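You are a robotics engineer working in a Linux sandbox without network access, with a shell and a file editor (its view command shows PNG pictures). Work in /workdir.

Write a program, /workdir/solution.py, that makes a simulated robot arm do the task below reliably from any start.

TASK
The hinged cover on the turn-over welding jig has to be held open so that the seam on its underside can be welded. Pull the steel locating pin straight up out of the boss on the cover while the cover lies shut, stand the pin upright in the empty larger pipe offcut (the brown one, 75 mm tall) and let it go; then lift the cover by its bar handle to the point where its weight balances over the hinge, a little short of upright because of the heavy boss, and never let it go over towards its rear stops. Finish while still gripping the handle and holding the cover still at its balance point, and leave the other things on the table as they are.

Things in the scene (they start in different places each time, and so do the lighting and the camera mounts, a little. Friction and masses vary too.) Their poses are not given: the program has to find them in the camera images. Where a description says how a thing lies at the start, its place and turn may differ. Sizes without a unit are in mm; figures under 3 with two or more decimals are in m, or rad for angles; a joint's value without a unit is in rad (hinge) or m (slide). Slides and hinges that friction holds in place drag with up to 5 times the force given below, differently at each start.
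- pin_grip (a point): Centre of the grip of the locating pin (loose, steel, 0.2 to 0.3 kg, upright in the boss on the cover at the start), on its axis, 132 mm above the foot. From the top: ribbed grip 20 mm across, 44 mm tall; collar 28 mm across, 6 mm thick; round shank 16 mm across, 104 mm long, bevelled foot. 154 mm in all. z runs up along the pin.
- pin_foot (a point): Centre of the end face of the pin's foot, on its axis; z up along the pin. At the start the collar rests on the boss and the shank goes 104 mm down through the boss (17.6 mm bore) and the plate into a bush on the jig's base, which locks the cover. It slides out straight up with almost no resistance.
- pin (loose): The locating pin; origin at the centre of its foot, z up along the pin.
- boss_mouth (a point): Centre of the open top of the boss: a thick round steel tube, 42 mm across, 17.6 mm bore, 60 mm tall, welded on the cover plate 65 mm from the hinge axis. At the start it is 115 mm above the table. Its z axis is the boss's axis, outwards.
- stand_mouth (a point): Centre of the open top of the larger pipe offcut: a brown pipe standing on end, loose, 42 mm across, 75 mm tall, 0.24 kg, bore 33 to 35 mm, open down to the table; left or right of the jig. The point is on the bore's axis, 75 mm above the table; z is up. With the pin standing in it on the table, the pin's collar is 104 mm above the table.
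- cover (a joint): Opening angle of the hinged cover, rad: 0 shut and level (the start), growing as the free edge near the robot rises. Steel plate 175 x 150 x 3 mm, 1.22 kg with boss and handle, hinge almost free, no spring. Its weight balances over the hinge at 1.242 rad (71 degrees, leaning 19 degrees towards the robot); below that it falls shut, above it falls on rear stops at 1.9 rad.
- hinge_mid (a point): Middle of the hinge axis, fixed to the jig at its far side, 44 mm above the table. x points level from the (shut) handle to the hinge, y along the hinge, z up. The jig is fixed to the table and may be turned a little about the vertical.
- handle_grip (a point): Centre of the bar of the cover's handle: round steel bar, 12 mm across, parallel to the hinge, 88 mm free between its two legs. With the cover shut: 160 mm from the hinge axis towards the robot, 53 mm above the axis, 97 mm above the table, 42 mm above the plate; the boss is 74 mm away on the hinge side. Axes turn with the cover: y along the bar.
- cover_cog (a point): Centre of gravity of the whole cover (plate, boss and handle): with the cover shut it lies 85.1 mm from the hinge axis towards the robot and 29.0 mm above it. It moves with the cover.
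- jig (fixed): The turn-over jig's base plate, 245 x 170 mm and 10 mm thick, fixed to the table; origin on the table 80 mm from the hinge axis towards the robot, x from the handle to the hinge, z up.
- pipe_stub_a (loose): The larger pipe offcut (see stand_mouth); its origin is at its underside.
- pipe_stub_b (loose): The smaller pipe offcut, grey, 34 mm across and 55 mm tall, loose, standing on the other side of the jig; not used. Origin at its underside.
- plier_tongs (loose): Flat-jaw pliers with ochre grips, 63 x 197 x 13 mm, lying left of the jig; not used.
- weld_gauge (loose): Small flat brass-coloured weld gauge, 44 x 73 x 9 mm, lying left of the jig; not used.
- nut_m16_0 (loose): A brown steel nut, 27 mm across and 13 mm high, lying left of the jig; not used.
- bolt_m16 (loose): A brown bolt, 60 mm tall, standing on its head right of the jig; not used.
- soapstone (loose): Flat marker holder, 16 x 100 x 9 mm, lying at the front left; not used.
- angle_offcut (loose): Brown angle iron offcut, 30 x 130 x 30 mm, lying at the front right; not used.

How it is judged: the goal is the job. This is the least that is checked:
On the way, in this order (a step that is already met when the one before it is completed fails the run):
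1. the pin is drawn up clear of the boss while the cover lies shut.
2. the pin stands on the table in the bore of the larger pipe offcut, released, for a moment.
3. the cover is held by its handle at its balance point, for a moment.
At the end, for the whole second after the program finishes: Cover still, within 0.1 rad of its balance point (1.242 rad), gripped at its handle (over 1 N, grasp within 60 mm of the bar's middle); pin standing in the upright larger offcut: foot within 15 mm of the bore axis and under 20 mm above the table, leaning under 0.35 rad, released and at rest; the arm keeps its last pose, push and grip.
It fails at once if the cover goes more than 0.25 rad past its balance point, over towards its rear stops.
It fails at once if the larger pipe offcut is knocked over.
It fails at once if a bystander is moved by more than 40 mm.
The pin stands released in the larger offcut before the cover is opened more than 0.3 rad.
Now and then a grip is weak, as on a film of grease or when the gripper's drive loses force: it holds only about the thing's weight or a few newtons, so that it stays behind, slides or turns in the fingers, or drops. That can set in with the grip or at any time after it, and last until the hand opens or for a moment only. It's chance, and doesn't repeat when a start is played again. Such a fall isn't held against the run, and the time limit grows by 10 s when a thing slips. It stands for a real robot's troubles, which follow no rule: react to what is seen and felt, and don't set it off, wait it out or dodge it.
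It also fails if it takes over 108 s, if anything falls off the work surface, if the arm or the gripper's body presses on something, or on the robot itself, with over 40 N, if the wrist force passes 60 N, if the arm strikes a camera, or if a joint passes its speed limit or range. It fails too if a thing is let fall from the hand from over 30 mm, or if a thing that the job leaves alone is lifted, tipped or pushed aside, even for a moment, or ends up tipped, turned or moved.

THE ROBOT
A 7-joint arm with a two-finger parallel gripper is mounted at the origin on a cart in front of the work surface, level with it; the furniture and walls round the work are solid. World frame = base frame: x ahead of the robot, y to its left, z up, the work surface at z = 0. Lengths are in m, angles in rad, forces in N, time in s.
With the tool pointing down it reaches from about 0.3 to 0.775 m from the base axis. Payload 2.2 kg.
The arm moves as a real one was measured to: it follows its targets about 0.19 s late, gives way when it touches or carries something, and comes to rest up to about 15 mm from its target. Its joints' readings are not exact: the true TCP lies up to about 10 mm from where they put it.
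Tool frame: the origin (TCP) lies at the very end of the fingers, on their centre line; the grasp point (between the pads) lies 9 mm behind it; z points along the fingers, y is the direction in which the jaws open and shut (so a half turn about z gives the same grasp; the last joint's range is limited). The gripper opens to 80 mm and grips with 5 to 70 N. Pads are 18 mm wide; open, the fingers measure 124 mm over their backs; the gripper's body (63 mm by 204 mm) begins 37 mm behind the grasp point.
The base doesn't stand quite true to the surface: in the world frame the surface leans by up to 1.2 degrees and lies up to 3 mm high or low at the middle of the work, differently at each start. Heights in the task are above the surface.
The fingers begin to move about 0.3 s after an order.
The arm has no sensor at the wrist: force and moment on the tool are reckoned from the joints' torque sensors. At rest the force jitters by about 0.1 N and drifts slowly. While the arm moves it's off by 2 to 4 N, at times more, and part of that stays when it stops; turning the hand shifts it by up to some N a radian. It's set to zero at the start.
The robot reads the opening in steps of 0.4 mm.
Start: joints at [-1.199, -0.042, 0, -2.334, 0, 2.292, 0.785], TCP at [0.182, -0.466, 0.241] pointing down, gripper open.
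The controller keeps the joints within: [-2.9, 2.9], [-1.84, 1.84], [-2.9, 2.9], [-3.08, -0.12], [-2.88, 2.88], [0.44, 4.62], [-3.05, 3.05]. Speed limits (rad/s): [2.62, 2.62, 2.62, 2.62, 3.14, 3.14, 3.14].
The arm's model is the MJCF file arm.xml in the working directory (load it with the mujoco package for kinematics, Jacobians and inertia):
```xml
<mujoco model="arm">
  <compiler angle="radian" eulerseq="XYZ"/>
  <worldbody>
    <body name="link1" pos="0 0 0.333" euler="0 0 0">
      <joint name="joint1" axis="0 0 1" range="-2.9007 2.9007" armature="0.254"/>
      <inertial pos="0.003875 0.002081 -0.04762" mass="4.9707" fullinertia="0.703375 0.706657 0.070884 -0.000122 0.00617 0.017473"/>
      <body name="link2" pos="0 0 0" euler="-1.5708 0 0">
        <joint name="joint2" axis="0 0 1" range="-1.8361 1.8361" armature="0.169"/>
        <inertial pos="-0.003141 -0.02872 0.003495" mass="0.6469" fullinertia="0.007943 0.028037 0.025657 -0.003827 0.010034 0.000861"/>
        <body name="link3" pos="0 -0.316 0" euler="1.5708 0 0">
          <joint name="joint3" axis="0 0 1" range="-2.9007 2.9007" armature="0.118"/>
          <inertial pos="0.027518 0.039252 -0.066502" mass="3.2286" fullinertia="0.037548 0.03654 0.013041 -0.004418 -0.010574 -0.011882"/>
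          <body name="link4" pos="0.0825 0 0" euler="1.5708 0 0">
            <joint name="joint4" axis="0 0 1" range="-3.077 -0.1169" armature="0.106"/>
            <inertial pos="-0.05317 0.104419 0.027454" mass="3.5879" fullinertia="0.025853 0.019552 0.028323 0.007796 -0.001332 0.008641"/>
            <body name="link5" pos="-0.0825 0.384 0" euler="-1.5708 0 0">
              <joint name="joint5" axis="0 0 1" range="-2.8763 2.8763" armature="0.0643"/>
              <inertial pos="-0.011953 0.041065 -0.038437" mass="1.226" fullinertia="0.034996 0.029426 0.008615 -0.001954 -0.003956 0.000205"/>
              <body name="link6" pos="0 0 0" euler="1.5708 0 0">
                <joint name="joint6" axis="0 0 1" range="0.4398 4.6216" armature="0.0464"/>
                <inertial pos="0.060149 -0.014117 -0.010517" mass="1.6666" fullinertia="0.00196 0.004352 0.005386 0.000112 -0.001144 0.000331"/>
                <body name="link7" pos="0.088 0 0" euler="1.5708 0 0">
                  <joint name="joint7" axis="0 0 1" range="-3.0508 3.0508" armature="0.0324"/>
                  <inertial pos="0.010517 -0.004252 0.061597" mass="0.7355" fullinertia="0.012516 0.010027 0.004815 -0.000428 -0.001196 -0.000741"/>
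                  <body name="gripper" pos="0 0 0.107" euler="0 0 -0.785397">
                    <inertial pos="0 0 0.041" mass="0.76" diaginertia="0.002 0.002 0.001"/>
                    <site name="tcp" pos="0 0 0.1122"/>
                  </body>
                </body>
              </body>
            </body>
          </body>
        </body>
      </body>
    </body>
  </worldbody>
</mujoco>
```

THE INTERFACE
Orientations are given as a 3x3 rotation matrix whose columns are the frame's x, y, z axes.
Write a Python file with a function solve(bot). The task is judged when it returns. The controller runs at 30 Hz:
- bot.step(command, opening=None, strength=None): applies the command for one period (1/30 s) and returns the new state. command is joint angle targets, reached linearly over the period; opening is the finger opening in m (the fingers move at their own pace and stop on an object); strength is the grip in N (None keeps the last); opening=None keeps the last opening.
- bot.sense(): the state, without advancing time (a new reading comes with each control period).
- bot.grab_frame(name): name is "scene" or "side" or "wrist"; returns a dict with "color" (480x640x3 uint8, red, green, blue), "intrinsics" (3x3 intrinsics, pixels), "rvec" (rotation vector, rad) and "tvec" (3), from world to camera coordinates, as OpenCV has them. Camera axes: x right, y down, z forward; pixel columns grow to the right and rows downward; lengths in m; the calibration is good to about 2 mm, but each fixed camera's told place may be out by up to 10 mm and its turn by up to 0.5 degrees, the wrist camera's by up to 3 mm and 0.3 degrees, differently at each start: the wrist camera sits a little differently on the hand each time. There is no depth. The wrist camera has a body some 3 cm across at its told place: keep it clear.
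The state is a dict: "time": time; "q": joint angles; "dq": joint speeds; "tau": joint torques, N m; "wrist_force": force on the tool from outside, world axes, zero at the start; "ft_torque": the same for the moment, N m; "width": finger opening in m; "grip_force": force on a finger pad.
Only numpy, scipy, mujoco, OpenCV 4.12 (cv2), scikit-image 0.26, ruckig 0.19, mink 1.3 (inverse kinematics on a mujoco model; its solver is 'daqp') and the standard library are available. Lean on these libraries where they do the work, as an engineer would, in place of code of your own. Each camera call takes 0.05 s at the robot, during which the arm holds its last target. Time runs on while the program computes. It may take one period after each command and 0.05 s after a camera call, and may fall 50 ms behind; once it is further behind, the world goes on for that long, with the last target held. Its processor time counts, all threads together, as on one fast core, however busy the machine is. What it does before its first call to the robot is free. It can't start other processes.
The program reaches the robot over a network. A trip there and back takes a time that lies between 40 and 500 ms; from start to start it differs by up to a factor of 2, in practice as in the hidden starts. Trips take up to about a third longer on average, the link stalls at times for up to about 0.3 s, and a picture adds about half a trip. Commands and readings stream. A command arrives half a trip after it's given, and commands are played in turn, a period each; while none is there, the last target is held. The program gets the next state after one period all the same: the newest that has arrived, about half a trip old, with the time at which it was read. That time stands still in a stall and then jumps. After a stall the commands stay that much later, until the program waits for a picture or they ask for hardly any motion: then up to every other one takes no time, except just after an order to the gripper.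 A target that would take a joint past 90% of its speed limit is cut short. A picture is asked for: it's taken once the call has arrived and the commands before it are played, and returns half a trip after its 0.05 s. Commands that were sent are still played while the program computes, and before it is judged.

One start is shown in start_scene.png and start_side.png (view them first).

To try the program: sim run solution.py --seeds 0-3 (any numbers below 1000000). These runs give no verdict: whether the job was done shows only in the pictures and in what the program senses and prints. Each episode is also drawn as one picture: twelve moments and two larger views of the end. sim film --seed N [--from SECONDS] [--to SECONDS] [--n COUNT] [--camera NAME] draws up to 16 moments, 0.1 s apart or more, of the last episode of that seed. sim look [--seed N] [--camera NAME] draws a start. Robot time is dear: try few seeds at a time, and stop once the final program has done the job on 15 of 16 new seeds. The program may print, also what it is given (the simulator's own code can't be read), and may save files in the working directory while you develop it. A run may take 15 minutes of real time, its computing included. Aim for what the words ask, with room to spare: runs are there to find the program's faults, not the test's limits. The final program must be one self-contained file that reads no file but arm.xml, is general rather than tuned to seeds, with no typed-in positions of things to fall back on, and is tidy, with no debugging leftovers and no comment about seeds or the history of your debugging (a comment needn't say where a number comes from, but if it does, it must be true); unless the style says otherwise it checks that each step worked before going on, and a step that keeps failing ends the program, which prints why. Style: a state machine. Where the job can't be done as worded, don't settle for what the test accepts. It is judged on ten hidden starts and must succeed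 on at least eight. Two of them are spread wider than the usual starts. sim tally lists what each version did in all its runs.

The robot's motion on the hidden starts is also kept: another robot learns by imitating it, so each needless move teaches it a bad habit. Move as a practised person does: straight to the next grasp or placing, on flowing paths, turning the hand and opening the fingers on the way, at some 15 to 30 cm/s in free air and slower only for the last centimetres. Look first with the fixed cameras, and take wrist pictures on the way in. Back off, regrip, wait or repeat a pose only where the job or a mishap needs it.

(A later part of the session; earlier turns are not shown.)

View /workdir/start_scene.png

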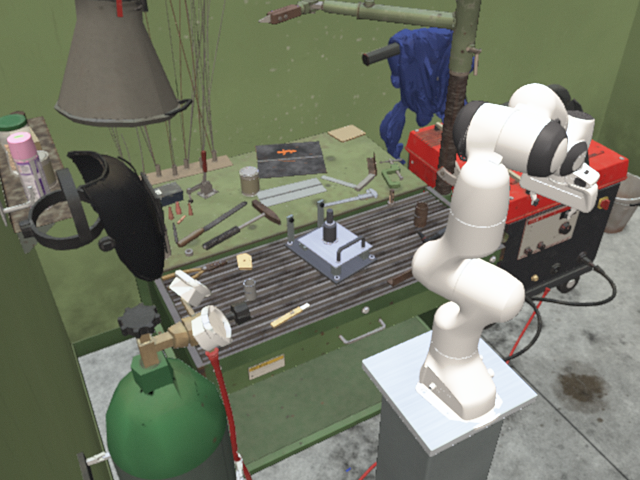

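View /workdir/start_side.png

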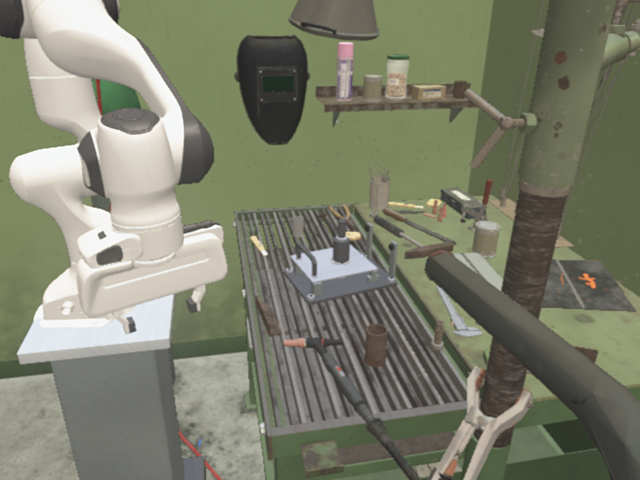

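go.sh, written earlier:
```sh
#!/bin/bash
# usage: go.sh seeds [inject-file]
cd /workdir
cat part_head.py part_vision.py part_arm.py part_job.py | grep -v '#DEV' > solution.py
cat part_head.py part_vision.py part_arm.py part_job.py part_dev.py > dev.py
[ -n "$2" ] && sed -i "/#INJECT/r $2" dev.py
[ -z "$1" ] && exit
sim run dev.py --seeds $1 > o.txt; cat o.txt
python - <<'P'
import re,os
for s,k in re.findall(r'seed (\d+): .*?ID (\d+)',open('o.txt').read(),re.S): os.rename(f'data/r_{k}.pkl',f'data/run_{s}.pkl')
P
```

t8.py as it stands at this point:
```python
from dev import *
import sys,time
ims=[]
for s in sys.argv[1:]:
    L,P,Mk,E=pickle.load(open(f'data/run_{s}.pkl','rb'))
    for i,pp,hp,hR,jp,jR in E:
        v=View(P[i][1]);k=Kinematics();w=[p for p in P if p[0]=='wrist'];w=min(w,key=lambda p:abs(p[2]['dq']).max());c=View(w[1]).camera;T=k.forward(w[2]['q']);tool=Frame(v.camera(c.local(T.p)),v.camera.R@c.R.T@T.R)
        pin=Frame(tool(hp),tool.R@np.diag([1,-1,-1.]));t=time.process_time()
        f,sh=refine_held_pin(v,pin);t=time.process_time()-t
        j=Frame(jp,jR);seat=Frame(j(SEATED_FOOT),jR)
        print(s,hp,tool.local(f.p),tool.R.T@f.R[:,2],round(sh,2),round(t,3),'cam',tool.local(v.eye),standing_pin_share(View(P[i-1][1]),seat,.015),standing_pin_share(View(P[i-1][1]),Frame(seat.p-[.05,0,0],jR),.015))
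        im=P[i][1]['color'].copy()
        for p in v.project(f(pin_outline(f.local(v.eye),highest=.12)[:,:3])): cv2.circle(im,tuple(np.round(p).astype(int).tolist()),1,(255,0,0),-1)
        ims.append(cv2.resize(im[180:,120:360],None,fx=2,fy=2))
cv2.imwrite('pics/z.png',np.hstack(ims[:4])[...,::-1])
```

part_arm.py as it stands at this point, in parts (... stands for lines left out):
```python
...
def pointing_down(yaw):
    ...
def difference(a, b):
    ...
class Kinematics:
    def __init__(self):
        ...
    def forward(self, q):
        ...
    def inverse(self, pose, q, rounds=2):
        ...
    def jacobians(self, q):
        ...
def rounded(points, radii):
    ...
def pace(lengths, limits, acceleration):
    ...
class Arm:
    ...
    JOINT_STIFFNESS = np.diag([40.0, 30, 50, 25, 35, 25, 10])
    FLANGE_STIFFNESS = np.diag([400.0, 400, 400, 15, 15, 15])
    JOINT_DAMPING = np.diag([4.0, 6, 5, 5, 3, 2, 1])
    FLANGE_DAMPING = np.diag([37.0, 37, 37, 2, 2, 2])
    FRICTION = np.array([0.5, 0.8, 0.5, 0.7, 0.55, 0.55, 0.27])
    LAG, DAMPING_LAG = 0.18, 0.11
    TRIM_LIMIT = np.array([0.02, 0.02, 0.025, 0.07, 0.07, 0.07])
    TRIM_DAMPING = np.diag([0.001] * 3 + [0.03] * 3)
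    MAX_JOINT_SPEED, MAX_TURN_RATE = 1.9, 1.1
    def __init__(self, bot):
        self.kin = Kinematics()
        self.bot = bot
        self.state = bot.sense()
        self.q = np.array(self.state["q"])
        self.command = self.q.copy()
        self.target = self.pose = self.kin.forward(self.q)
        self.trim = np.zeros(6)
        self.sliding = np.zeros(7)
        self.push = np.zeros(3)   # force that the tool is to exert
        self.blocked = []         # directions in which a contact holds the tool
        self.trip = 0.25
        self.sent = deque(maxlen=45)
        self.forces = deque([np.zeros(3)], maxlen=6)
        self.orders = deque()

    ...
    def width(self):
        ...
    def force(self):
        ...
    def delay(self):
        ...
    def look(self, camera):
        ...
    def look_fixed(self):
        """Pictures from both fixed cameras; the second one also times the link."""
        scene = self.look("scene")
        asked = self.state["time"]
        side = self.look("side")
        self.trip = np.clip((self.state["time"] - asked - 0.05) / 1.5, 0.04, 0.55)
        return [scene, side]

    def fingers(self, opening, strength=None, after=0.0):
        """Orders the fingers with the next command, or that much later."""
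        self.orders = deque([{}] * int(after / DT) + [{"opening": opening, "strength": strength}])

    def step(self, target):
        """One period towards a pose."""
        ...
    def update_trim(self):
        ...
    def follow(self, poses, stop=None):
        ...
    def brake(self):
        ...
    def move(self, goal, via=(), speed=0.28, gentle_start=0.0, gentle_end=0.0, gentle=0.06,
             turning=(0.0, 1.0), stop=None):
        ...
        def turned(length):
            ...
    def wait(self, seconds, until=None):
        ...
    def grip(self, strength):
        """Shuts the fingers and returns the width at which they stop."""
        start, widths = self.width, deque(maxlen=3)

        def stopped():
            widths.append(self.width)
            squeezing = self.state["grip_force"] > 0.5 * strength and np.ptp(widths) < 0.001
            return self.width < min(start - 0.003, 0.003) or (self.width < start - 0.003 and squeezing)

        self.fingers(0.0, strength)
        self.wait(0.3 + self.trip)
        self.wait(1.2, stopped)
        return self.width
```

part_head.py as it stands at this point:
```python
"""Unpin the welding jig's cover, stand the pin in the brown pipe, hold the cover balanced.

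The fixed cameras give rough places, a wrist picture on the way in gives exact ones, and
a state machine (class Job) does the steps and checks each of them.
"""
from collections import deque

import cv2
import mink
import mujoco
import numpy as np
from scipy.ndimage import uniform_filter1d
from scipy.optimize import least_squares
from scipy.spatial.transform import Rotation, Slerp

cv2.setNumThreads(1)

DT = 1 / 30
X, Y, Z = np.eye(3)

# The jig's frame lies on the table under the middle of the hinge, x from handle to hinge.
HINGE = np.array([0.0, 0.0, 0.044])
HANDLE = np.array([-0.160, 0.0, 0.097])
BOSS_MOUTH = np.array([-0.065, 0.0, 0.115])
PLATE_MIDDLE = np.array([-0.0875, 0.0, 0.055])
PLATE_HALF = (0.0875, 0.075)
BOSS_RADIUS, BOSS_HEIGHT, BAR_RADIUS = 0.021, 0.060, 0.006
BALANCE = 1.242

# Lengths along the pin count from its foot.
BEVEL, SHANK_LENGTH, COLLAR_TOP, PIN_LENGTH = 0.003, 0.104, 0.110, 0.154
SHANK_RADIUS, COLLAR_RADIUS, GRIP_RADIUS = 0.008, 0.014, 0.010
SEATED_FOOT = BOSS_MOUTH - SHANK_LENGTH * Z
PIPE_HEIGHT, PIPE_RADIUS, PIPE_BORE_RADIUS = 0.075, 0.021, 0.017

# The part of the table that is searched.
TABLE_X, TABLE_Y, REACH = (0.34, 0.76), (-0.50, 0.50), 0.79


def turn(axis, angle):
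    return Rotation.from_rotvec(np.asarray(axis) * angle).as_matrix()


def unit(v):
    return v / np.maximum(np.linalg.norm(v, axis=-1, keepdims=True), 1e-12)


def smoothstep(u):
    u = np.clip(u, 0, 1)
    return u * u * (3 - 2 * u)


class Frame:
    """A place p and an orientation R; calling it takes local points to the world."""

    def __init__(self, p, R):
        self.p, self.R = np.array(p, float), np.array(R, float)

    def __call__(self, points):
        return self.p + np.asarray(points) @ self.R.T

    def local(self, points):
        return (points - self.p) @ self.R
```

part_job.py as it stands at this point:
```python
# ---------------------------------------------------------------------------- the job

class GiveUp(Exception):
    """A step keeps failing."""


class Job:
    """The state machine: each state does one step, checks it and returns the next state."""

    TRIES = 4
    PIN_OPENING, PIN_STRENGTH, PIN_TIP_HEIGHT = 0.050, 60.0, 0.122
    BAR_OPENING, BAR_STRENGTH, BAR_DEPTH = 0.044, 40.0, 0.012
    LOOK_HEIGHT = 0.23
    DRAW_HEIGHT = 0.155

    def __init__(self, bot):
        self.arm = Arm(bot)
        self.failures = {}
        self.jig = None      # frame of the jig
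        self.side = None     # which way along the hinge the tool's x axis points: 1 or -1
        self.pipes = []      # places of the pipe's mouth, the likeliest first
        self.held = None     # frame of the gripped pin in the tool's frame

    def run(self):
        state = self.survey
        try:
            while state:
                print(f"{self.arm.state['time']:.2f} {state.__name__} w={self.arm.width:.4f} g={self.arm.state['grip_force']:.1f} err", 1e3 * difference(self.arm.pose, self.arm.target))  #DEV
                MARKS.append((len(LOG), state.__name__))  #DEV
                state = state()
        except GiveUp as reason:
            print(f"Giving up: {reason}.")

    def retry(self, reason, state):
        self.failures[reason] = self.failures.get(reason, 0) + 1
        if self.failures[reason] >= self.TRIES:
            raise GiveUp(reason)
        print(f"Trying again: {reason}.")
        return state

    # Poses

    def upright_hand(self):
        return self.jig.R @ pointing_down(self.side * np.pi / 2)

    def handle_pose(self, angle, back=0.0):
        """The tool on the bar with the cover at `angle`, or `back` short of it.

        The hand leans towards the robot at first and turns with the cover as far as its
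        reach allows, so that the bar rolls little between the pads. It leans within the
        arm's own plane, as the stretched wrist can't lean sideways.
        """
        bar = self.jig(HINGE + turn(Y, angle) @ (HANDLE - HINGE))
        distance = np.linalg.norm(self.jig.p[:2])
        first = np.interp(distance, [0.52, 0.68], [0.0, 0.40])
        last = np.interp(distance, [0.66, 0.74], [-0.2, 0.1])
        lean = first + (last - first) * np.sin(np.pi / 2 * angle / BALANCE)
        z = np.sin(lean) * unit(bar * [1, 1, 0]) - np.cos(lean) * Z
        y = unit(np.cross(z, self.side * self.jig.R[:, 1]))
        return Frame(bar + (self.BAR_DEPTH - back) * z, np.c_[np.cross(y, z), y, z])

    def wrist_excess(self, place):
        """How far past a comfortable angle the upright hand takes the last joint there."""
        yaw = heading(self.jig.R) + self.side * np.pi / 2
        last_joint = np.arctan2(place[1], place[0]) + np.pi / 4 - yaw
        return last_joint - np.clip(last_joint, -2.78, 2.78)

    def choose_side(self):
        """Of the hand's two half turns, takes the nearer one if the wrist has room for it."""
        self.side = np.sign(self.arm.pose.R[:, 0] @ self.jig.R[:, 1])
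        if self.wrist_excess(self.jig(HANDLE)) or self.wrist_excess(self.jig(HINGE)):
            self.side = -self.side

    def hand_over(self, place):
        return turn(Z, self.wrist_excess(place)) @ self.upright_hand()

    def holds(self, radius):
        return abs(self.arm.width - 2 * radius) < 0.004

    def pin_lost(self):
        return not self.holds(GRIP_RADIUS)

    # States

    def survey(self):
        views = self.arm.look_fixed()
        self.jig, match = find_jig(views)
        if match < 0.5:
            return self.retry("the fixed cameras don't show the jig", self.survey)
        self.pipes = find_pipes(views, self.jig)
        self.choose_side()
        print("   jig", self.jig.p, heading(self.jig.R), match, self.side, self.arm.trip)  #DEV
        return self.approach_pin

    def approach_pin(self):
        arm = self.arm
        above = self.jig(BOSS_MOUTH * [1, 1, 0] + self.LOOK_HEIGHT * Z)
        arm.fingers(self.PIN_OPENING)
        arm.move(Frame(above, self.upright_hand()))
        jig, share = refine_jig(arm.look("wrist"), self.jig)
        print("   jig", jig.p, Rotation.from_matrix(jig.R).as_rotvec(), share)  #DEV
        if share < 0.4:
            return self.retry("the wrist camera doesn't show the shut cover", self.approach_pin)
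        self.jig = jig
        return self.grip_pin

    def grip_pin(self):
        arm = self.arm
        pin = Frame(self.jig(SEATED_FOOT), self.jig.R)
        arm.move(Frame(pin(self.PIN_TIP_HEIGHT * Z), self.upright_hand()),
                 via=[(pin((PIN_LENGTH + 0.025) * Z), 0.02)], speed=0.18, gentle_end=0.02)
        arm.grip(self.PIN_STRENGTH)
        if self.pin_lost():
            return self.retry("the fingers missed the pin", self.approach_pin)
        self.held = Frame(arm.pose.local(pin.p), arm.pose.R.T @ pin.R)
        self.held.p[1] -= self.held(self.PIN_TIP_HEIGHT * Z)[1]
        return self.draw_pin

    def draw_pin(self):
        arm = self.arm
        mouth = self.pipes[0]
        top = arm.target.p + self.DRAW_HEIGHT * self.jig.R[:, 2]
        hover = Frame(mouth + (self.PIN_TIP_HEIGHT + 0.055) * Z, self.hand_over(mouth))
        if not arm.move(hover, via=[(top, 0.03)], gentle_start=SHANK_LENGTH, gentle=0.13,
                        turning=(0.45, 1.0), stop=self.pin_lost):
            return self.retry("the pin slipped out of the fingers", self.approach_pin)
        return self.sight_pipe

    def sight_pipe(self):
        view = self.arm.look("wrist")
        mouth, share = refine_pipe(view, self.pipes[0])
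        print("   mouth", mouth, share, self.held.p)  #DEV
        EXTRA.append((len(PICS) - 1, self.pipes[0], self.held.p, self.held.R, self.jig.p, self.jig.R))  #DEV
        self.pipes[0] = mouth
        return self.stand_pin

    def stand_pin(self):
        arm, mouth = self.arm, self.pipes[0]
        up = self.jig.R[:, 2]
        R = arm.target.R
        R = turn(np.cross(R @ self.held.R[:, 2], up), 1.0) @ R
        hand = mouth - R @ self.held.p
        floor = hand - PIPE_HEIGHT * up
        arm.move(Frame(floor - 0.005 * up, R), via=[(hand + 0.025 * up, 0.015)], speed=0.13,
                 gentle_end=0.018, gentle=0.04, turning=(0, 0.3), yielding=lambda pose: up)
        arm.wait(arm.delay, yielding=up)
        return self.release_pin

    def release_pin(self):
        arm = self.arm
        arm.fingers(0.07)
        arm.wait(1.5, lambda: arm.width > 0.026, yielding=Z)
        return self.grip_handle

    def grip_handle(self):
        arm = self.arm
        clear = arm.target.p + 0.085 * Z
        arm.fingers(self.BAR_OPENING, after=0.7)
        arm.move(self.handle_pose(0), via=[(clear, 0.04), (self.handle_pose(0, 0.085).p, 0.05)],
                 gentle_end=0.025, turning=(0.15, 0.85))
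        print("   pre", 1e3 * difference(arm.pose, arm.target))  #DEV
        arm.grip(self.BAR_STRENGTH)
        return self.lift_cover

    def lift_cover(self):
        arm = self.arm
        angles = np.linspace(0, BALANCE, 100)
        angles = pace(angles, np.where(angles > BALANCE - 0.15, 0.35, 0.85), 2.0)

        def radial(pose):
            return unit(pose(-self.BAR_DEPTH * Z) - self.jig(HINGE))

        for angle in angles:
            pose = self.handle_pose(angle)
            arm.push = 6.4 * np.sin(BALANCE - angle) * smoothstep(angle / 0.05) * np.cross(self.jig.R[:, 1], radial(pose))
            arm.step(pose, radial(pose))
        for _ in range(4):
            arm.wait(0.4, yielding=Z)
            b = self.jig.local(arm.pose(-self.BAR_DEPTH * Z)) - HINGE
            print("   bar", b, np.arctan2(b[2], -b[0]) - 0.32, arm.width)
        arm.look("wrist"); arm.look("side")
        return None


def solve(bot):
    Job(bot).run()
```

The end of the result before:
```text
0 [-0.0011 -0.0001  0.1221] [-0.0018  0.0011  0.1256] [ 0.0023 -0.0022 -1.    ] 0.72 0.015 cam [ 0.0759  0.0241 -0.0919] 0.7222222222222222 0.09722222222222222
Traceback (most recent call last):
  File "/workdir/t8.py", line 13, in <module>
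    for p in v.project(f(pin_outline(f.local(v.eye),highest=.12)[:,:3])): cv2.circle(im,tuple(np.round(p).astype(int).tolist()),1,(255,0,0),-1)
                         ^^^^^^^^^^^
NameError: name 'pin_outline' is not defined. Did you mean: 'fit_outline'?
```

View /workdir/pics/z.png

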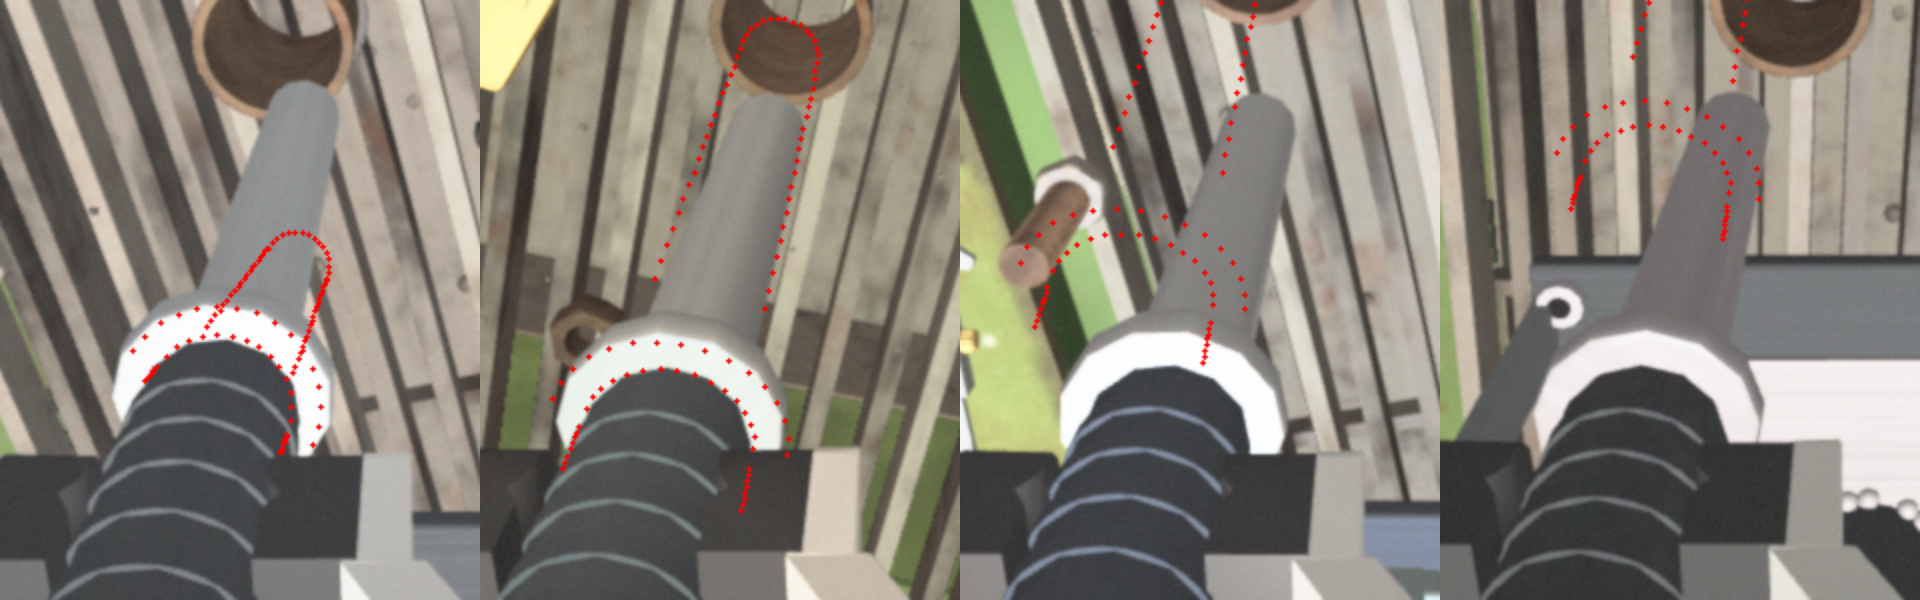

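```bash
cd /workdir; sed -i 's/pin_outline(f.local(v.eye),highest=.12)/np.vstack([head_outline(f.local(v.eye),.12),shank_outline(f.local(v.eye))])/' t8.py; python t8.py 0 1 2 3
```

View /workdir/pics/z.png

```text
0 [-0.0011 -0.0001  0.1221] [-0.0018  0.0011  0.1256] [ 0.0023 -0.0022 -1.    ] 0.72 0.017 cam [ 0.0759  0.0241 -0.0919] 0.7222222222222222 0.09722222222222222
1 [-0.0014 -0.0005  0.1219] [-0.0024 -0.002   0.1203] [ 0.0026 -0.0005 -1.    ] 0.65 0.015 cam [ 0.0759  0.0241 -0.0919] 0.8333333333333334 0.08333333333333333
2 [-0.0022 -0.0002  0.1222] [-0.0032  0.0005  0.1213] [ 0.0074 -0.0034 -1.    ] 0.64 0.016 cam [ 0.0759  0.0243 -0.0919] 0.7361111111111112 0.013888888888888888
3 [-0.001  -0.0001  0.1221] [-0.0026 -0.0007  0.1202] [ 0.0078  0.0065 -0.9999] 0.69 0.015 cam [ 0.0759  0.0243 -0.0919] 0.8055555555555556 0.18055555555555555
```

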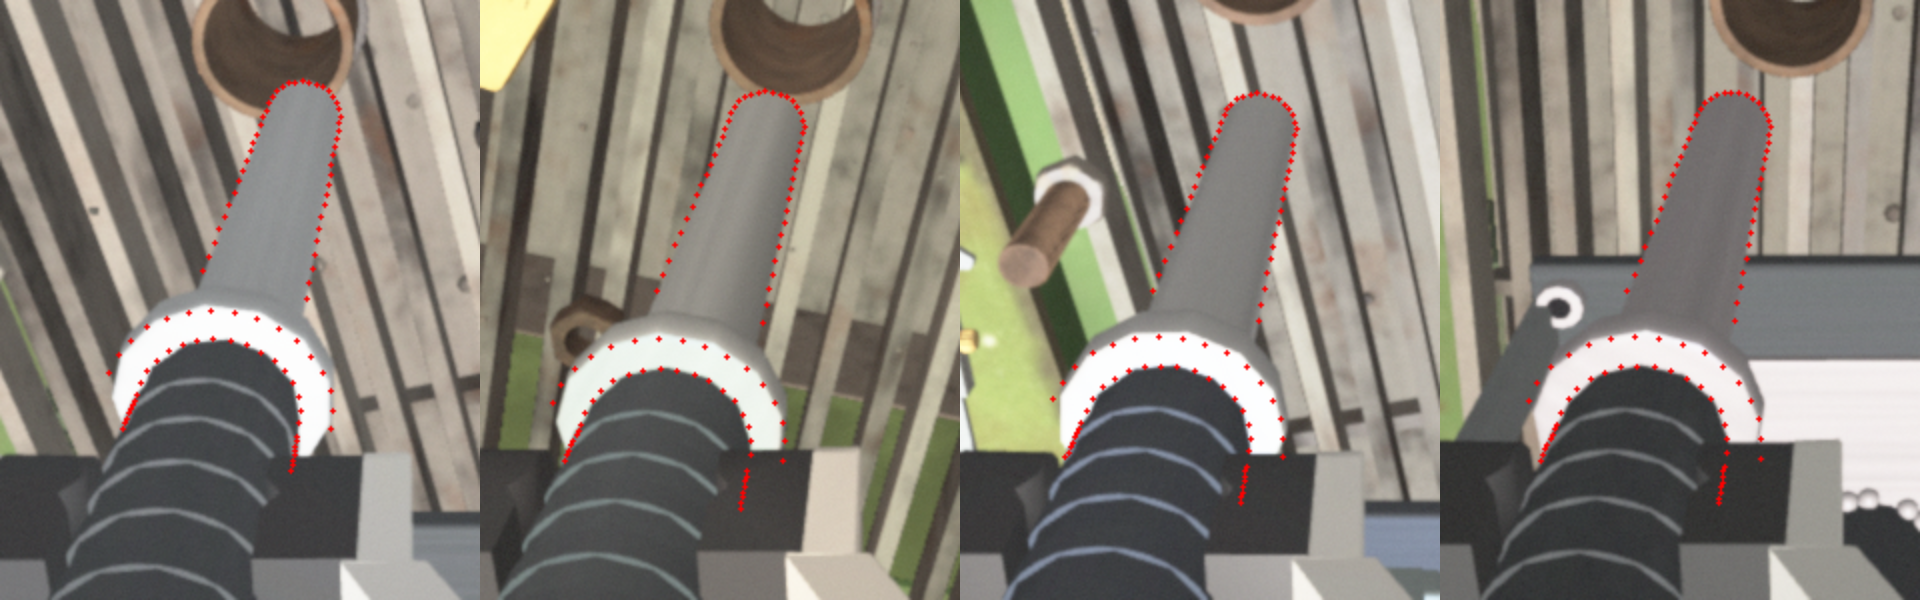

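```bash
cd /workdir; python - <<'E'
s=open('part_arm.py').read()
s=s.replace('''    def fingers(''','''    def learn_camera_mount(self):
        """Notes where the tool is as the wrist camera has it; the arm must be at rest."""
        camera = self.look("wrist").camera
        self.tool_in_camera = self.pose.within(camera)

    def pose_in(self, view):
        """The tool's pose at the very moment of a wrist picture."""
        return view.camera @ self.tool_in_camera

    def fingers(''').replace("        self.trip = 0.25\n","        self.trip = 0.25\n        self.tool_in_camera = None\n")
s=s.replace('''        """Shuts the fingers and returns the width at which they stop."""
        start, widths = self.width, deque(maxlen=3)
''','''        """Shuts the fingers until they squeeze something or meet."""
        start, widths = self.width, deque([1.0] * 3, maxlen=3)
''').replace('''            squeezing = self.state["grip_force"] > 0.5 * strength and np.ptp(widths) < 0.001
            return self.width < min(start - 0.003, 0.003) or (self.width < start - 0.003 and squeezing)
''','''            squeezing = self.state["grip_force"] > 0.5 * strength and np.ptp(widths) < 0.001
            return self.width < 0.003 or (self.width < start - 0.003 and squeezing)
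''').replace('''        self.wait(1.2, stopped)
        return self.width
''','''        self.wait(1.2, stopped)

    def release(self, opening):
        """Opens the fingers; returns True once they have parted."""
        start = self.width
        self.push = np.zeros(3)
        self.fingers(opening)
        parted = self.wait(2.0, lambda: self.width > min(start + 0.005, opening - 0.002))
        self.blocked = []
        return parted
''')
open('part_arm.py','w').write(s)
s=open('part_head.py').read()
s=s.replace('''        return (points - self.p) @ self.R
''','''        return (points - self.p) @ self.R

    def within(self, parent):
        return Frame(parent.local(self.p), parent.R.T @ self.R)

    def __matmul__(self, child):
        return Frame(self(child.p), self.R @ child.R)
''').replace("BALANCE = 1.242\n","BALANCE = 1.242\nCOVER_MOMENT = 1.22 * 9.81 * np.hypot(0.0851, 0.029)\n")
open('part_head.py','w').write(s)
s=open('part_job.py').read()
s=s.replace("0.044, 40.0, 0.012","0.044, 30.0, 0.013").replace("DRAW_HEIGHT = 0.155","DRAW_HEIGHT = 0.16").replace("LOOK_HEIGHT = 0.23","LOOK_HEIGHT = 0.24")
a=s.index("    def holds");b=s.index("def solve")
s=s[:a]+'''    def seated_pin(self):
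        return Frame(self.jig(SEATED_FOOT), self.jig.R)

    def cover_axes(self, angle):
        """Directions at the bar: along it, away from the hinge, and onward on its arc."""
        along = self.jig.R[:, 1]
        radial = self.jig.R @ turn(Y, angle) @ unit(HANDLE - HINGE)
        return along, radial, np.cross(along, radial)

    # Readings

    def pin_lost(self):
        return abs(self.arm.width - 2 * GRIP_RADIUS) > 0.005

    def bar_lost(self):
        return abs(self.arm.width - 2 * BAR_RADIUS) > 0.004

    def foot(self):
        return self.arm.pose(self.held.p)

    def cover_angle(self):
        x, _, z = self.jig.local(self.arm.pose(-self.BAR_DEPTH * Z)) - HINGE
        shut = HANDLE - HINGE
        return np.arctan2(z, -x) - np.arctan2(shut[2], -shut[0])

    # States

    def survey(self):
        views = self.arm.look_fixed()
        self.jig, match = find_jig(views)
        if match < 0.5:
            return self.retry("the fixed cameras don't show the jig", self.survey)
        self.pipes = find_pipes(views, self.jig)
        self.arm.learn_camera_mount()
        self.choose_side()
        print("   jig", self.jig.p, heading(self.jig.R), match, self.side, self.arm.trip)  #DEV
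        return self.approach_pin

    def approach_pin(self):
        arm = self.arm
        above = self.jig(BOSS_MOUTH * [1, 1, 0] + self.LOOK_HEIGHT * Z)
        arm.fingers(self.PIN_OPENING)
        arm.move(Frame(above, self.upright_hand()))
        view = arm.look("wrist")
        jig, share = refine_jig(view, self.jig)
        if share < 0.4:
            return self.retry("the wrist camera doesn't show the shut cover", self.approach_pin)
        shift = (jig(PLATE_MIDDLE) - self.jig(PLATE_MIDDLE)) * [0.7, 0.7, 1]
        self.jig, self.pipes = jig, [mouth + shift for mouth in self.pipes]
        print("   jig", jig.p, Rotation.from_matrix(jig.R).as_rotvec(), share, standing_pin_share(view, self.seated_pin(), 0.015))  #DEV
        if standing_pin_share(view, self.seated_pin(), 0.015) < 0.4:
            return self.retry("the pin isn't in the boss", self.seek_pin)
        return self.grip_pin

    def grip_pin(self):
        arm, pin = self.arm, self.seated_pin()
        arm.move(Frame(pin(self.PIN_TIP_HEIGHT * Z), self.upright_hand()),
                 via=[(pin((PIN_LENGTH + 0.025) * Z), 0.02)], speed=0.2, gentle_end=0.02)
        arm.grip(self.PIN_STRENGTH)
        if self.pin_lost() or arm.state["grip_force"] < 0.3 * self.PIN_STRENGTH:
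            arm.release(self.PIN_OPENING)
            return self.retry("the fingers get no firm hold of the pin", self.approach_pin)
        self.held = Frame(arm.pose.local(pin.p) * [1, 0, 1], pointing_down(0))
        return self.draw_pin

    def draw_pin(self):
        """Straight up out of the boss, and on in one sweep to above the pipe."""
        arm, mouth = self.arm, self.pipes[0]
        resting = arm.force[2]

        def jammed():
            return resting - arm.force[2] > 18

        top = arm.target.p + self.DRAW_HEIGHT * self.jig.R[:, 2]
        hover = Frame(mouth + (self.PIN_TIP_HEIGHT + self.HOVER) * Z, self.hand_over(mouth))
        if arm.move(hover, via=[(top, 0.03)], gentle_start=SHANK_LENGTH, gentle=0.13,
                    turning=(0.45, 1.0), stop=lambda: self.pin_lost() or jammed()):
            return self.sight_pipe
        if self.pin_lost():
            return self.pin_slipped
        if np.linalg.norm((self.foot() - self.jig(BOSS_MOUTH))[:2]) > 0.01:
            return self.raise_pin
        arm.move(Frame(self.seated_pin()(self.PIN_TIP_HEIGHT * Z), self.upright_hand()), speed=0.1)
        arm.release(self.PIN_OPENING)
        return self.retry("the pin jams in the boss", self.approach_pin)

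    def raise_pin(self):
        """Brings the pin to above the pipe from wherever it was stopped."""
        arm = self.arm
        hover = self.pin_upright_at(self.pipes[0] + self.HOVER * Z, self.hand_over(self.pipes[0]))
        far = np.linalg.norm((hover.p - arm.target.p)[:2]) > 0.05
        via = [(np.r_[p[:2], hover.p[2] + 0.04], 0.03) for p in (arm.target.p, hover.p) if far]
        return self.sight_pipe if arm.move(hover, via, stop=self.pin_lost) else self.pin_slipped

    def sight_pipe(self):
        view = self.arm.look("wrist")
        if self.pin_lost():
            return self.pin_slipped
        tool = self.arm.pose_in(view)
        EXTRA.append((len(PICS) - 1, self.pipes[0], self.held.p, self.held.R, self.jig.p, self.jig.R))  #DEV
        pin, share = refine_held_pin(view, tool @ self.held)
        print("   held", self.held.p, pin.within(tool).p, share)  #DEV
        if share > 0.45:
            self.held = pin.within(tool)
        mouth, share = refine_pipe(view, self.pipes[0])
        print("   mouth", mouth, mouth - self.pipes[0], share)  #DEV
        if share < 0.35:
            self.pipes.append(self.pipes.pop(0))
            return self.retry("the wrist camera doesn't show the brown pipe", self.raise_pin)
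        self.pipes[0] = mouth
        return self.stand_pin

    def stand_pin(self):
        arm, mouth, up = self.arm, self.pipes[0], self.jig.R[:, 2]
        hanging = arm.force[2]

        def lower_to(height, via=()):
            goal = self.pin_upright_at(mouth + (height - PIPE_HEIGHT) * up, arm.target.R)
            arm.move(goal, [(goal.p + h * up, 0.015) for h in via], speed=0.15, gentle_end=0.022,
                     gentle=0.045, turning=(0, 0.3),
                     stop=lambda: self.pin_lost() or arm.force[2] - hanging > 10)
            return arm.wait(arm.delay + 0.1, lambda: self.pin_lost() or supported())

        def supported():
            return arm.force[2] - hanging > 2.5 and np.abs(arm.state["dq"]).max() < 0.04

        arm.blocked = [up]
        landed = lower_to(-0.005, via=[PIPE_HEIGHT + 0.03]) or lower_to(-0.015)
        print("   foot", self.foot() - mouth, arm.force[2] - hanging, landed)  #DEV
        if self.pin_lost():
            return self.pin_slipped
        if not landed or self.foot()[2] > mouth[2] - 0.5 * PIPE_HEIGHT:
            arm.blocked = []
            return self.retry("the pin doesn't come to stand in the pipe", self.raise_pin)
        return self.release_pin

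    def release_pin(self):
        if not self.arm.release(0.07):
            return self.retry("the fingers don't open", self.release_pin)
        return self.grip_handle

    def grip_handle(self):
        arm = self.arm
        clear = np.r_[arm.target.p[:2], max(arm.target.p[2], PIN_LENGTH + 0.05)]
        arm.fingers(self.BAR_OPENING, after=0.7)
        arm.move(self.handle_pose(0), via=[(clear, 0.04), (self.handle_pose(0, 0.085).p, 0.05)],
                 gentle_end=0.025, turning=(0.15, 0.85))
        return self.close_on_bar

    def close_on_bar(self):
        self.arm.grip(self.BAR_STRENGTH)
        if self.bar_lost() or self.arm.state["grip_force"] < 0.3 * self.BAR_STRENGTH:
            return self.retry("the fingers get no firm hold of the handle", self.regrip_handle)
        return self.lift_cover

    def lift_cover(self):
        """Follows the bar's arc, carrying the cover's weight on the face of a pad."""
        arm = self.arm
        angles = np.linspace(0, BALANCE, 100)
        for angle in pace(angles, np.where(angles > BALANCE - 0.15, 0.35, 0.9), 2.0):
            pose = self.handle_pose(angle)
            along, radial, onward = self.cover_axes(angle)
            weight = COVER_MOMENT * np.sin(BALANCE - angle) / np.linalg.norm(HANDLE - HINGE)
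            face = pose.R[:, 1] * np.sign(pose.R[:, 1] @ onward)
            arm.push = (weight + 1.0) * smoothstep(angle / 0.05) * face / max(face @ onward, 0.6)
            arm.blocked = [along, radial]
            arm.step(pose)
            if self.bar_lost():
                arm.brake()
                return self.retry("the handle slips out of the fingers", self.regrip_handle)
        return self.balance_cover

    def balance_cover(self):
        arm = self.arm
        arm.wait(3.0, lambda: self.bar_lost() or abs(self.cover_angle() - BALANCE) < 0.025)
        arm.blocked = list(self.cover_axes(BALANCE))
        arm.wait(arm.delay + 0.4, self.bar_lost)
        print("   bar", self.jig.local(arm.pose(-self.BAR_DEPTH * Z)) - HINGE, self.cover_angle(), arm.width, arm.state["grip_force"], abs(arm.state["dq"]).max())  #DEV
        if self.bar_lost():
            return self.retry("the handle slips out of the fingers", self.regrip_handle)
        if abs(self.cover_angle() - BALANCE) > 0.04:
            arm.blocked.pop()
            return self.retry("the cover doesn't settle at its balance point", self.balance_cover)
        print(f"Done: the cover is held at {self.cover_angle():.3f} rad.")
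        return None

    def regrip_handle(self):
        raise GiveUp("todo")

    def pin_slipped(self):
        arm = self.arm
        foot = self.foot()
        arm.release(self.PIN_OPENING)
        if np.linalg.norm((foot - self.jig(BOSS_MOUTH))[:2]) < 0.02:
            return self.retry("the pin slips out of the fingers", self.approach_pin)
        return self.retry("the pin slips out of the fingers", self.seek_pin)

    def seek_pin(self):
        self.arm.wait(1); self.arm.look("wrist"); self.arm.look_fixed()
        raise GiveUp("todo")


'''+s[b:]
s=s.replace("    DRAW_HEIGHT","    HOVER = 0.055\n    DRAW_HEIGHT",1)
s=s.replace("    def seated_pin",'''    def pin_upright_at(self, foot, R):
        """The tool pose, turned least from R, that has the held pin upright on `foot`."""
        R = Rotation.align_vectors(self.jig.R[:, 2], R @ self.held.R[:, 2])[0].as_matrix() @ R
        return Frame(foot - R @ self.held.p, R)

    def seated_pin''')
open('part_job.py','w').write(s)
s=open('part_dev.py').read()
s=s.replace("    k = int(","""    T = bot.sense()['time']; sp = Spy(bot); sp.grab_frame('wrist'); sp.grab_frame('side')
    K = Kinematics(); print('   drift after end mm', 1e3 * (K.forward(bot.sense()['q']).p - LOG[-1][3]), 'T', T)
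    low = [(round(l[0]['time'], 2), round(l[0]['grip_force'], 1)) for l, m in zip(LOG[3:], LOG) if .008 < l[0]['width'] < .022 and abs(l[0]['width'] - m[0]['width']) < .001 and l[0]['grip_force'] < (50 if l[0]['width'] > .016 else 24)]
    if low: print('   WEAK', len(low), low[::max(1, len(low) // 10)])
    k = int(""")
open('part_dev.py','w').write(s)
E
cat > brief.sh <<'E'
grep -v -e '   pipe' -e printed -e drawn -e survey -e ' rim ' -e END o.txt | sed 's/(forces.*limit)//' | cut -c1-${1:-150}
E
./go.sh 4-11 >/dev/null; bash brief.sh 200
```

```text
seed 4: ran (20.77 s)
  peaks : {'wrist_N': 13.73, 'joint_speed': 0.42}
       jig [ 0.6638 -0.0134  0.    ] -0.2 0.8523382 -1.0 0.21666666666666665
    1.05 approach_pin w=0.0803 g=0.0 err [ 0.0013 -0.0012  0.0016  0.      0.      0.    ]
       jig [ 0.6697 -0.0262  0.0038] [-0.0167  0.0031 -0.2074] 0.7261904761904762 0.8194444444444444
    4.51 grip_pin w=0.0499 g=0.0 err [-1.1558  1.1887 -2.4672  1.0788  1.853   1.7527]
    6.70 draw_pin w=0.0191 g=60.0 err [-0.7418 -1.7754  0.1185  0.3355  0.8767 -0.5769]
    9.18 sight_pipe w=0.0191 g=60.0 err [ 14.7519 -33.4534   0.0964  -5.3351   7.6759 -18.8257]
       held [-0.0019 -0.      0.1221] [-0.003   0.0003  0.1203] 0.6770833333333334
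       mouth [0.5135 0.24   0.079 ] [ 0.0041 -0.0021  0.0001] 0.7375
    9.59 stand_pin w=0.0191 g=60.0 err [-1.7263  3.5762 -3.7428 -4.997   5.1019  2.5221]
       foot [ 0.0009 -0.0016 -0.0734] 5.427519362993595 True
    11.38 release_pin w=0.0191 g=60.0 err [ 0.8703 -0.5367  6.6291  2.094  -3.1448 -8.9358]
    12.06 grip_handle w=0.0257 g=0.0 err [ 1.2323 -0.3903  5.6423  3.3018 -6.7882 -7.9953]
    14.23 close_on_bar w=0.0441 g=0.0 err [-8.0004  0.2675 12.0441 -4.8368 11.8592 15.3651]
    15.22 lift_cover w=0.0113 g=29.8 err [-0.8369  0.8362 -1.4571 -0.2626  2.2728  8.3159]
    17.46 balance_cover w=0.0113 g=30.0 err [-17.2835  -1.9148   0.1268  10.7457  -4.0012  -9.754 ]
       bar [-0.0034 -0.0057  0.1698] 1.2308294324047655 0.01131 30.00527322292328 0.002507480408191889
    Done: the cover is held at 1.231 rad.
       drift after end mm [ 0.0006  0.0013 -0.0006] T 18.5333
       WEAK 1 [(11.96, 31.3)]
seed 5: ran (21.49 s)
  peaks : {'wrist_N': 14.84, 'joint_speed': 0.43}
       jig [0.6611 0.0353 0.    ] -0.09999999999999996 0.84357846 -1.0 0.22219999999999998
    1.03 approach_pin w=0.0803 g=0.0 err [-0.0014 -0.0028  0.0013  0.      0.      0.    ]
       jig [0.6639 0.0152 0.0015] [ 0.0005 -0.0035 -0.1098] 0.7261904761904762 0.7638888888888888
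    4.47 grip_pin w=0.0499 g=0.0 err [-1.3869  1.2636 -2.6565  1.2588  1.5702  0.7403]
    6.67 draw_pin w=0.0191 g=60.0 err [ 0.0745 -1.4464  0.128   0.8107  0.124  -4.4277]
    9.34 sight_pipe w=0.0191 g=60.0 err [-4.2163 40.6176  1.5264 -3.9785 -6.5505  4.272 ]
       held [-0.0013  0.      0.1221] [-0.0028  0.0007  0.12  ] 0.6458333333333334
       mouth [ 0.6337 -0.3092  0.073 ] [-0.0033 -0.0057 -0.0032] 0.8125
    9.75 stand_pin w=0.0191 g=60.0 err [-1.7347  0.5614 -4.7872 -2.574  -2.8334  4.1362]
       foot [ 0.0008  0.0015 -0.0743] 3.081940768235609 True
    11.61 release_pin w=0.0191 g=60.0 err [ 0.3584  1.4934  5.6555  0.1634 -1.1547  2.6205]
    12.25 grip_handle w=0.0246 g=0.0 err [ 0.5162  0.7279  5.2408 -1.2403 -3.116   1.8841]
    14.93 close_on_bar w=0.0441 g=0.0 err [-8.5106 -4.3579 12.7733 -2.1202 10.7039 -3.3547]
    15.94 lift_cover w=0.0113 g=30.0 err [-1.0092 -1.3784 -0.8002 -1.2532  1.8936 -0.5431]
    18.18 balance_cover w=0.0113 g=30.0 err [-16.6763  -5.7891   1.503   -6.0544  -2.1947  -3.4157]
       bar [-0.0036 -0.0076  0.1714] 1.2296601233659388 0.01131 30.014707446098328 0.0017385452313763818
    Done: the cover is held at 1.230 rad.
       drift after end mm [-0.0004 -0.0023  0.0002] T 19.2833
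       WEAK 1 [(12.18, 4.8)]
seed 6: ran (22.44 s, 0.06 s of it while the program computed)
  peaks : {'wrist_N': 15.38, 'joint_speed': 0.44}
       jig [ 0.6614 -0.0124 -0.    ] -0.04999999999999998 0.83639944 -1.0 0.2888666666666667
    1.52 approach_pin w=0.0803 g=0.0 err [-0.0011  0.001  -0.0028  0.      0.      0.    ]
       jig [ 0.6522 -0.0345  0.007 ] [-0.0107  0.0034 -0.0626] 0.5773809523809523 0.8194444444444444
    4.89 grip_pin w=0.0499 g=0.0 err [-0.4503  2.6004 -2.9697  1.2514  1.478   0.7439]
    7.18 draw_pin w=0.0191 g=60.0 err [-0.2121 -2.223   0.1488 -0.7925  0.0391 -2.2285]
    9.71 sight_pipe w=0.0191 g=60.0 err [-4.9839 63.3371  2.8807 -4.0339 -0.6663  4.1791]
       held [-0.0023 -0.      0.1221] [-0.0034  0.0011  0.1201] 0.59375
       mouth [ 0.607  -0.324   0.0823] [-0.0068 -0.0097  0.    ] 0.775
    10.24 stand_pin w=0.0191 g=60.0 err [-2.3013  1.2648 -6.204  -2.7244  2.5351  3.5439]
       foot [ 0.      0.0018 -0.0735] 4.745691003651881 True
    12.07 release_pin w=0.0191 g=60.0 err [ 0.2509  2.2602  6.441   3.096  -0.6993  0.8311]
    12.78 grip_handle w=0.0250 g=0.0 err [ 1.0754  0.8218  5.7932 -0.1335 -7.0156 -0.3757]
    15.29 close_on_bar w=0.0441 g=0.0 err [-10.4793  -0.7514  24.9925   2.0549  10.1519   0.3933]
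    16.45 lift_cover w=0.0113 g=30.0 err [-1.2124 -2.0171 -0.8985  1.128   2.0198 -0.9415]
    18.66 balance_cover w=0.0113 g=30.0 err [-29.9371  -6.02    -1.6134  -3.954  -17.6491  -0.4959]
       bar [-0.0028 -0.0081  0.1706] 1.2344167692912222 0.01131 29.997320473194122 0.001583714844865659
    Done: the cover is held at 1.234 rad.
       drift after end mm [-0.0022 -0.0014 -0.0054] T 19.9667
seed 7: ran (20.66 s)
  peaks : {'wrist_N': 15.88, 'joint_speed': 0.42}
       jig [ 0.6405  0.0389 -0.    ] -0.15 0.82343787 -1.0 0.17773333333333333
    0.84 approach_pin w=0.0803 g=0.0 err [ 0.0009 -0.0009  0.0018 -0.0069  0.0025  0.0073]
       jig [0.657  0.0272 0.0067] [ 0.0046 -0.0077 -0.1327] 0.7738095238095238 0.7361111111111112
    4.10 grip_pin w=0.0499 g=0.0 err [-2.2025  0.8091 -3.3361  0.8903  1.9883  2.9184]
    6.27 draw_pin w=0.0191 g=60.0 err [-1.6877 -1.653   0.4239 -2.3465  2.672  -0.3708]
    9.09 sight_pipe w=0.0191 g=60.0 err [  3.81   -24.4318  -1.9599   3.2756  -4.554  -11.2629]
       held [-0.0022 -0.      0.1224] [-0.0036 -0.0013  0.1218] 0.65625
       mouth [0.5442 0.3986 0.0886] [ 0.0031 -0.002   0.0076] 0.7125
    9.43 stand_pin w=0.0191 g=60.0 err [-1.4131  3.8333 -5.8084  1.9719 -1.8553  3.8096]
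       foot [ 0.0016 -0.0011 -0.0757] 2.5637065434452375 True
    11.15 release_pin w=0.0191 g=60.0 err [ 0.4868 -1.0208  4.3236 -3.3432 -3.5039  0.3834]
    11.75 grip_handle w=0.0250 g=0.0 err [ 1.079  -0.5692  4.1413 -0.8935 -6.7819  0.4414]
    14.32 close_on_bar w=0.0441 g=0.0 err [-10.1503  -0.4642  21.5549  -1.123   12.41     0.7443]
    15.46 lift_cover w=0.0113 g=30.0 err [-3.1024  2.2592 -0.843   2.1502  6.1887  2.9835]
    17.69 balance_cover w=0.0113 g=30.0 err [-13.4179  -2.8761   2.7692   5.9636  -5.0504  -5.7813]
       bar [-0.002  -0.0049  0.1724] 1.2391884354163059 0.01131 29.99437540769577 0.0017901287988627897
    Done: the cover is held at 1.239 rad.
       drift after end mm [ 0.0001  0.0061 -0.0006] T 18.625
       WEAK 1 [(11.68, 4.8)]
seed 8: ran (23.67 s)
  peaks : {'wrist_N': 16.07, 'joint_speed': 0.36}
       jig [ 0.5965  0.1251 -0.    ] 0.14999999999999994 0.8281074 -1.0 0.2333333333333333
    1.13 approach_pin w=0.0803 g=0.0 err [ 0.0016  0.001   0.0006 -0.0013  0.005   0.0102]
       jig [0.5986 0.1296 0.0034] [-0.0109  0.0018  0.1413] 0.7202380952380952 0.8194444444444444
    4.80 grip_pin w=0.0499 g=0.0 err [ 0.2965  3.0024 -3.4363  0.3427  1.6145  0.0621]
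    7.03 draw_pin w=0.0191 g=60.0 err [-0.5225 -0.5231  0.3087  0.2913  0.6032  0.1188]
    10.43 sight_pipe w=0.0191 g=60.0 err [-4.0356 41.0037 -0.3111 -7.9642 -1.6109 -1.1248]
       held [-0.0004 -0.      0.1223] [-0.0017 -0.0004  0.1196] 0.65625
       mouth [ 0.5742 -0.4115  0.081 ] [-0.0123 -0.0056  0.0024] 0.7875
    10.85 stand_pin w=0.0191 g=60.0 err [-2.3873 -1.2021 -5.6568 -1.9835  1.3767 -1.3945]
       foot [-0.0008  0.0014 -0.0729] 2.5558516458746117 True
    12.82 release_pin w=0.0191 g=60.0 err [-0.7639  2.0802  7.0973  1.7354 -0.1094  1.3416]
    13.66 grip_handle w=0.0250 g=0.0 err [ 0.0433  0.8604  6.4871 -1.8092 -5.1744  0.6457]
    16.93 close_on_bar w=0.0441 g=0.0 err [-8.7629 -4.4863 30.4821  0.5537  3.6187 -1.0842]
    18.12 lift_cover w=0.0113 g=30.0 err [-1.9716 -2.0971 -0.9479 -0.1834  3.339  -1.1551]
    20.35 balance_cover w=0.0113 g=30.0 err [-15.048   -9.0294   2.4729  -1.5185  -8.2286  -2.5927]
       bar [-0.0022 -0.0069  0.1713] 1.2381175936217068 0.01131 29.993757605552673 0.002675592290193839
    Done: the cover is held at 1.238 rad.
       drift after end mm [ 0.0022 -0.001   0.0015] T 21.425
seed 9: ran (19.53 s)
  peaks : {'wrist_N': 12.47, 'joint_speed': 0.46}
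       jig [ 0.6565 -0.0029 -0.    ] 0.14999999999999994 0.8382142 -1.0 0.17773333333333333
    0.89 approach_pin w=0.0803 g=0.0 err [-0.0067  0.0019 -0.0044  0.014   0.0037 -0.0109]
       jig [ 0.6655 -0.0256  0.0025] [-0.0082  0.0075  0.1374] 0.48214285714285715 0.7916666666666666
    4.03 grip_pin w=0.0499 g=0.0 err [-1.7183  1.5493 -3.2327  1.1951  1.3976  1.5075]
    6.21 draw_pin w=0.0191 g=60.0 err [ 0.0326 -2.2751  0.7042 -1.1515 -1.0798 -2.187 ]
    8.47 sight_pipe w=0.0191 g=60.0 err [ 2.0815 31.0249  0.9454  1.4931  9.1378  1.1363]
       held [-0.0024 -0.      0.1227] [0.003  0.0013 0.1179] 0.5
       mouth [ 0.5695 -0.2466  0.0798] [-0.002  -0.0068  0.0016] 0.7875
    8.82 stand_pin w=0.0191 g=60.0 err [-2.6676  1.7656 -4.3085  1.8088  8.1378  2.3309]
       foot [ 0.0002  0.0001 -0.0704] 2.8134130822730175 True
    10.47 release_pin w=0.0191 g=60.0 err [ 0.7729  1.222   9.6127 -3.9672 -0.2367  1.5224]
    11.09 grip_handle w=0.0246 g=0.0 err [ 1.1305  0.3362  8.4218 -4.3729 -5.6063  0.1402]
    13.22 close_on_bar w=0.0441 g=0.0 err [-6.4693 -0.9335  9.0852  2.7631  9.7017 -1.2099]
    14.18 lift_cover w=0.0113 g=30.0 err [ 1.1977 -1.0904 -0.813   1.4378 -1.7215  0.4558]
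    16.43 balance_cover w=0.0113 g=30.0 err [-13.3956  -7.3712   1.5006  -2.2935  -6.5431  -1.7448]
       bar [-0.0045 -0.0055  0.1709] 1.2247402881589167 0.01131 30.000500679016113 0.002858509241418249
    Done: the cover is held at 1.225 rad.
       drift after end mm [-0.0019 -0.0008  0.0021] T 17.4583
       WEAK 1 [(11.03, 5.5)]
seed 10: ran (20.69 s)
  peaks : {'wrist_N': 14.79, 'joint_speed': 0.42}
       jig [ 0.6678 -0.0454  0.    ] -0.2 0.82126117 -1.0 0.19446666666666665
    0.91 approach_pin w=0.0803 g=0.0 err [-0.0015 -0.0019  0.0039  0.      0.      0.    ]
       jig [ 0.6724 -0.059   0.0022] [-0.0091  0.008  -0.1742] 0.8214285714285714 0.8611111111111112
    4.08 grip_pin w=0.0499 g=0.0 err [-1.465   1.9801 -3.2679  1.4368  1.5667  2.6492]
    6.24 draw_pin w=0.0191 g=60.0 err [-2.6398 -1.4803  0.487  -0.2629  4.1566 -1.0744]
    9.03 sight_pipe w=0.0191 g=60.0 err [  5.9055 -33.2873  -0.4804  -1.1104  -7.7864 -10.2638]
       held [-0.002  -0.      0.1224] [-0.0034 -0.0021  0.1207] 0.65625
       mouth [0.5798 0.3118 0.0803] [ 0.0066 -0.0024  0.0024] 0.675
    9.42 stand_pin w=0.0191 g=60.0 err [ 0.6052  3.2149 -5.2179 -1.9524 -6.6101  4.1559]
       foot [-0.0003 -0.0023 -0.0724] 3.3053943547818547 True
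    11.10 release_pin w=0.0191 g=60.0 err [ 0.497  -1.4862  7.5915 -1.2525  0.6176 -7.5041]
    11.74 grip_handle w=0.0265 g=0.0 err [ 1.1593 -1.0964  6.266   1.6016 -4.3431 -3.0302]
    14.32 close_on_bar w=0.0441 g=0.0 err [-10.1339   3.3796  17.4563   0.024   10.664    9.3913]
    15.38 lift_cover w=0.0113 g=30.0 err [-2.7688  2.5839 -1.6148  2.4644  5.4646  5.4928]
    17.62 balance_cover w=0.0113 g=30.0 err [-13.1113  -2.0596   1.4063   4.2578  -5.3442  -5.3689]
       bar [-0.0018 -0.0045  0.1706] 1.2403602891503345 0.01131 30.001542270183563 0.0015433200187316102
    Done: the cover is held at 1.240 rad.
       drift after end mm [-0.0029 -0.0004 -0.0028] T 18.5667
       WEAK 1 [(11.65, 4.8)]
seed 11: ran (21.37 s, 0.11 s of it while the program computed)
  peaks : {'wrist_N': 14.87, 'joint_speed': 0.39}
       jig [ 0.6238 -0.0134  0.    ] -0.2 0.83167094 -1.0 0.2388666666666667
    1.21 approach_pin w=0.0803 g=0.0 err [ 0.0024 -0.0013  0.0028  0.      0.      0.    ]
       jig [ 0.6311 -0.0256  0.0012] [-0.0142 -0.0072 -0.2342] 0.7142857142857143 0.7638888888888888
    4.42 grip_pin w=0.0499 g=0.0 err [-1.295   1.4409 -2.9977  0.7359  1.5637  2.6828]
    6.71 draw_pin w=0.0191 g=60.0 err [-0.1041 -1.6942  0.5148  0.6454 -0.136  -0.8775]
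    9.40 sight_pipe w=0.0191 g=60.0 err [  5.0948 -36.7294  -0.0313  -5.1835   5.8927 -26.2088]
       held [-0.0016  0.      0.1225] [-0.0025  0.0004  0.1207] 0.6875
       mouth [0.5137 0.3207 0.072 ] [ 0.0033  0.0016 -0.0035] 0.625
    9.82 stand_pin w=0.0191 g=60.0 err [-2.1958  3.2824 -5.6516 -3.7804  3.3182  2.6061]
       foot [ 0.0009 -0.0012 -0.0719] 3.1821877896292134 True
    11.62 release_pin w=0.0191 g=60.0 err [ 0.2599 -0.1436  8.1259  1.3291 -1.498  -1.9502]
    12.32 grip_handle w=0.0281 g=0.0 err [ 0.6024  0.1286  6.2986  3.6251 -4.8704 -1.7873]
    14.82 close_on_bar w=0.0441 g=0.0 err [-5.8941  0.2041 12.4516 -2.8882  9.2906  6.4514]
    15.82 lift_cover w=0.0113 g=30.0 err [-0.7488  0.69   -0.9352 -0.4572  0.9795  3.3109]
    18.06 balance_cover w=0.0113 g=30.0 err [-17.2539  -1.0669   2.3521   3.679   -3.6155  -5.6818]
       bar [-0.0026 -0.0053  0.1725] 1.23559253929692 0.01131 30.00117301940918 0.0020007109180054886
    Done: the cover is held at 1.236 rad.
       drift after end mm [ 0.001  -0.0025  0.0032] T 19.125
8 run
```

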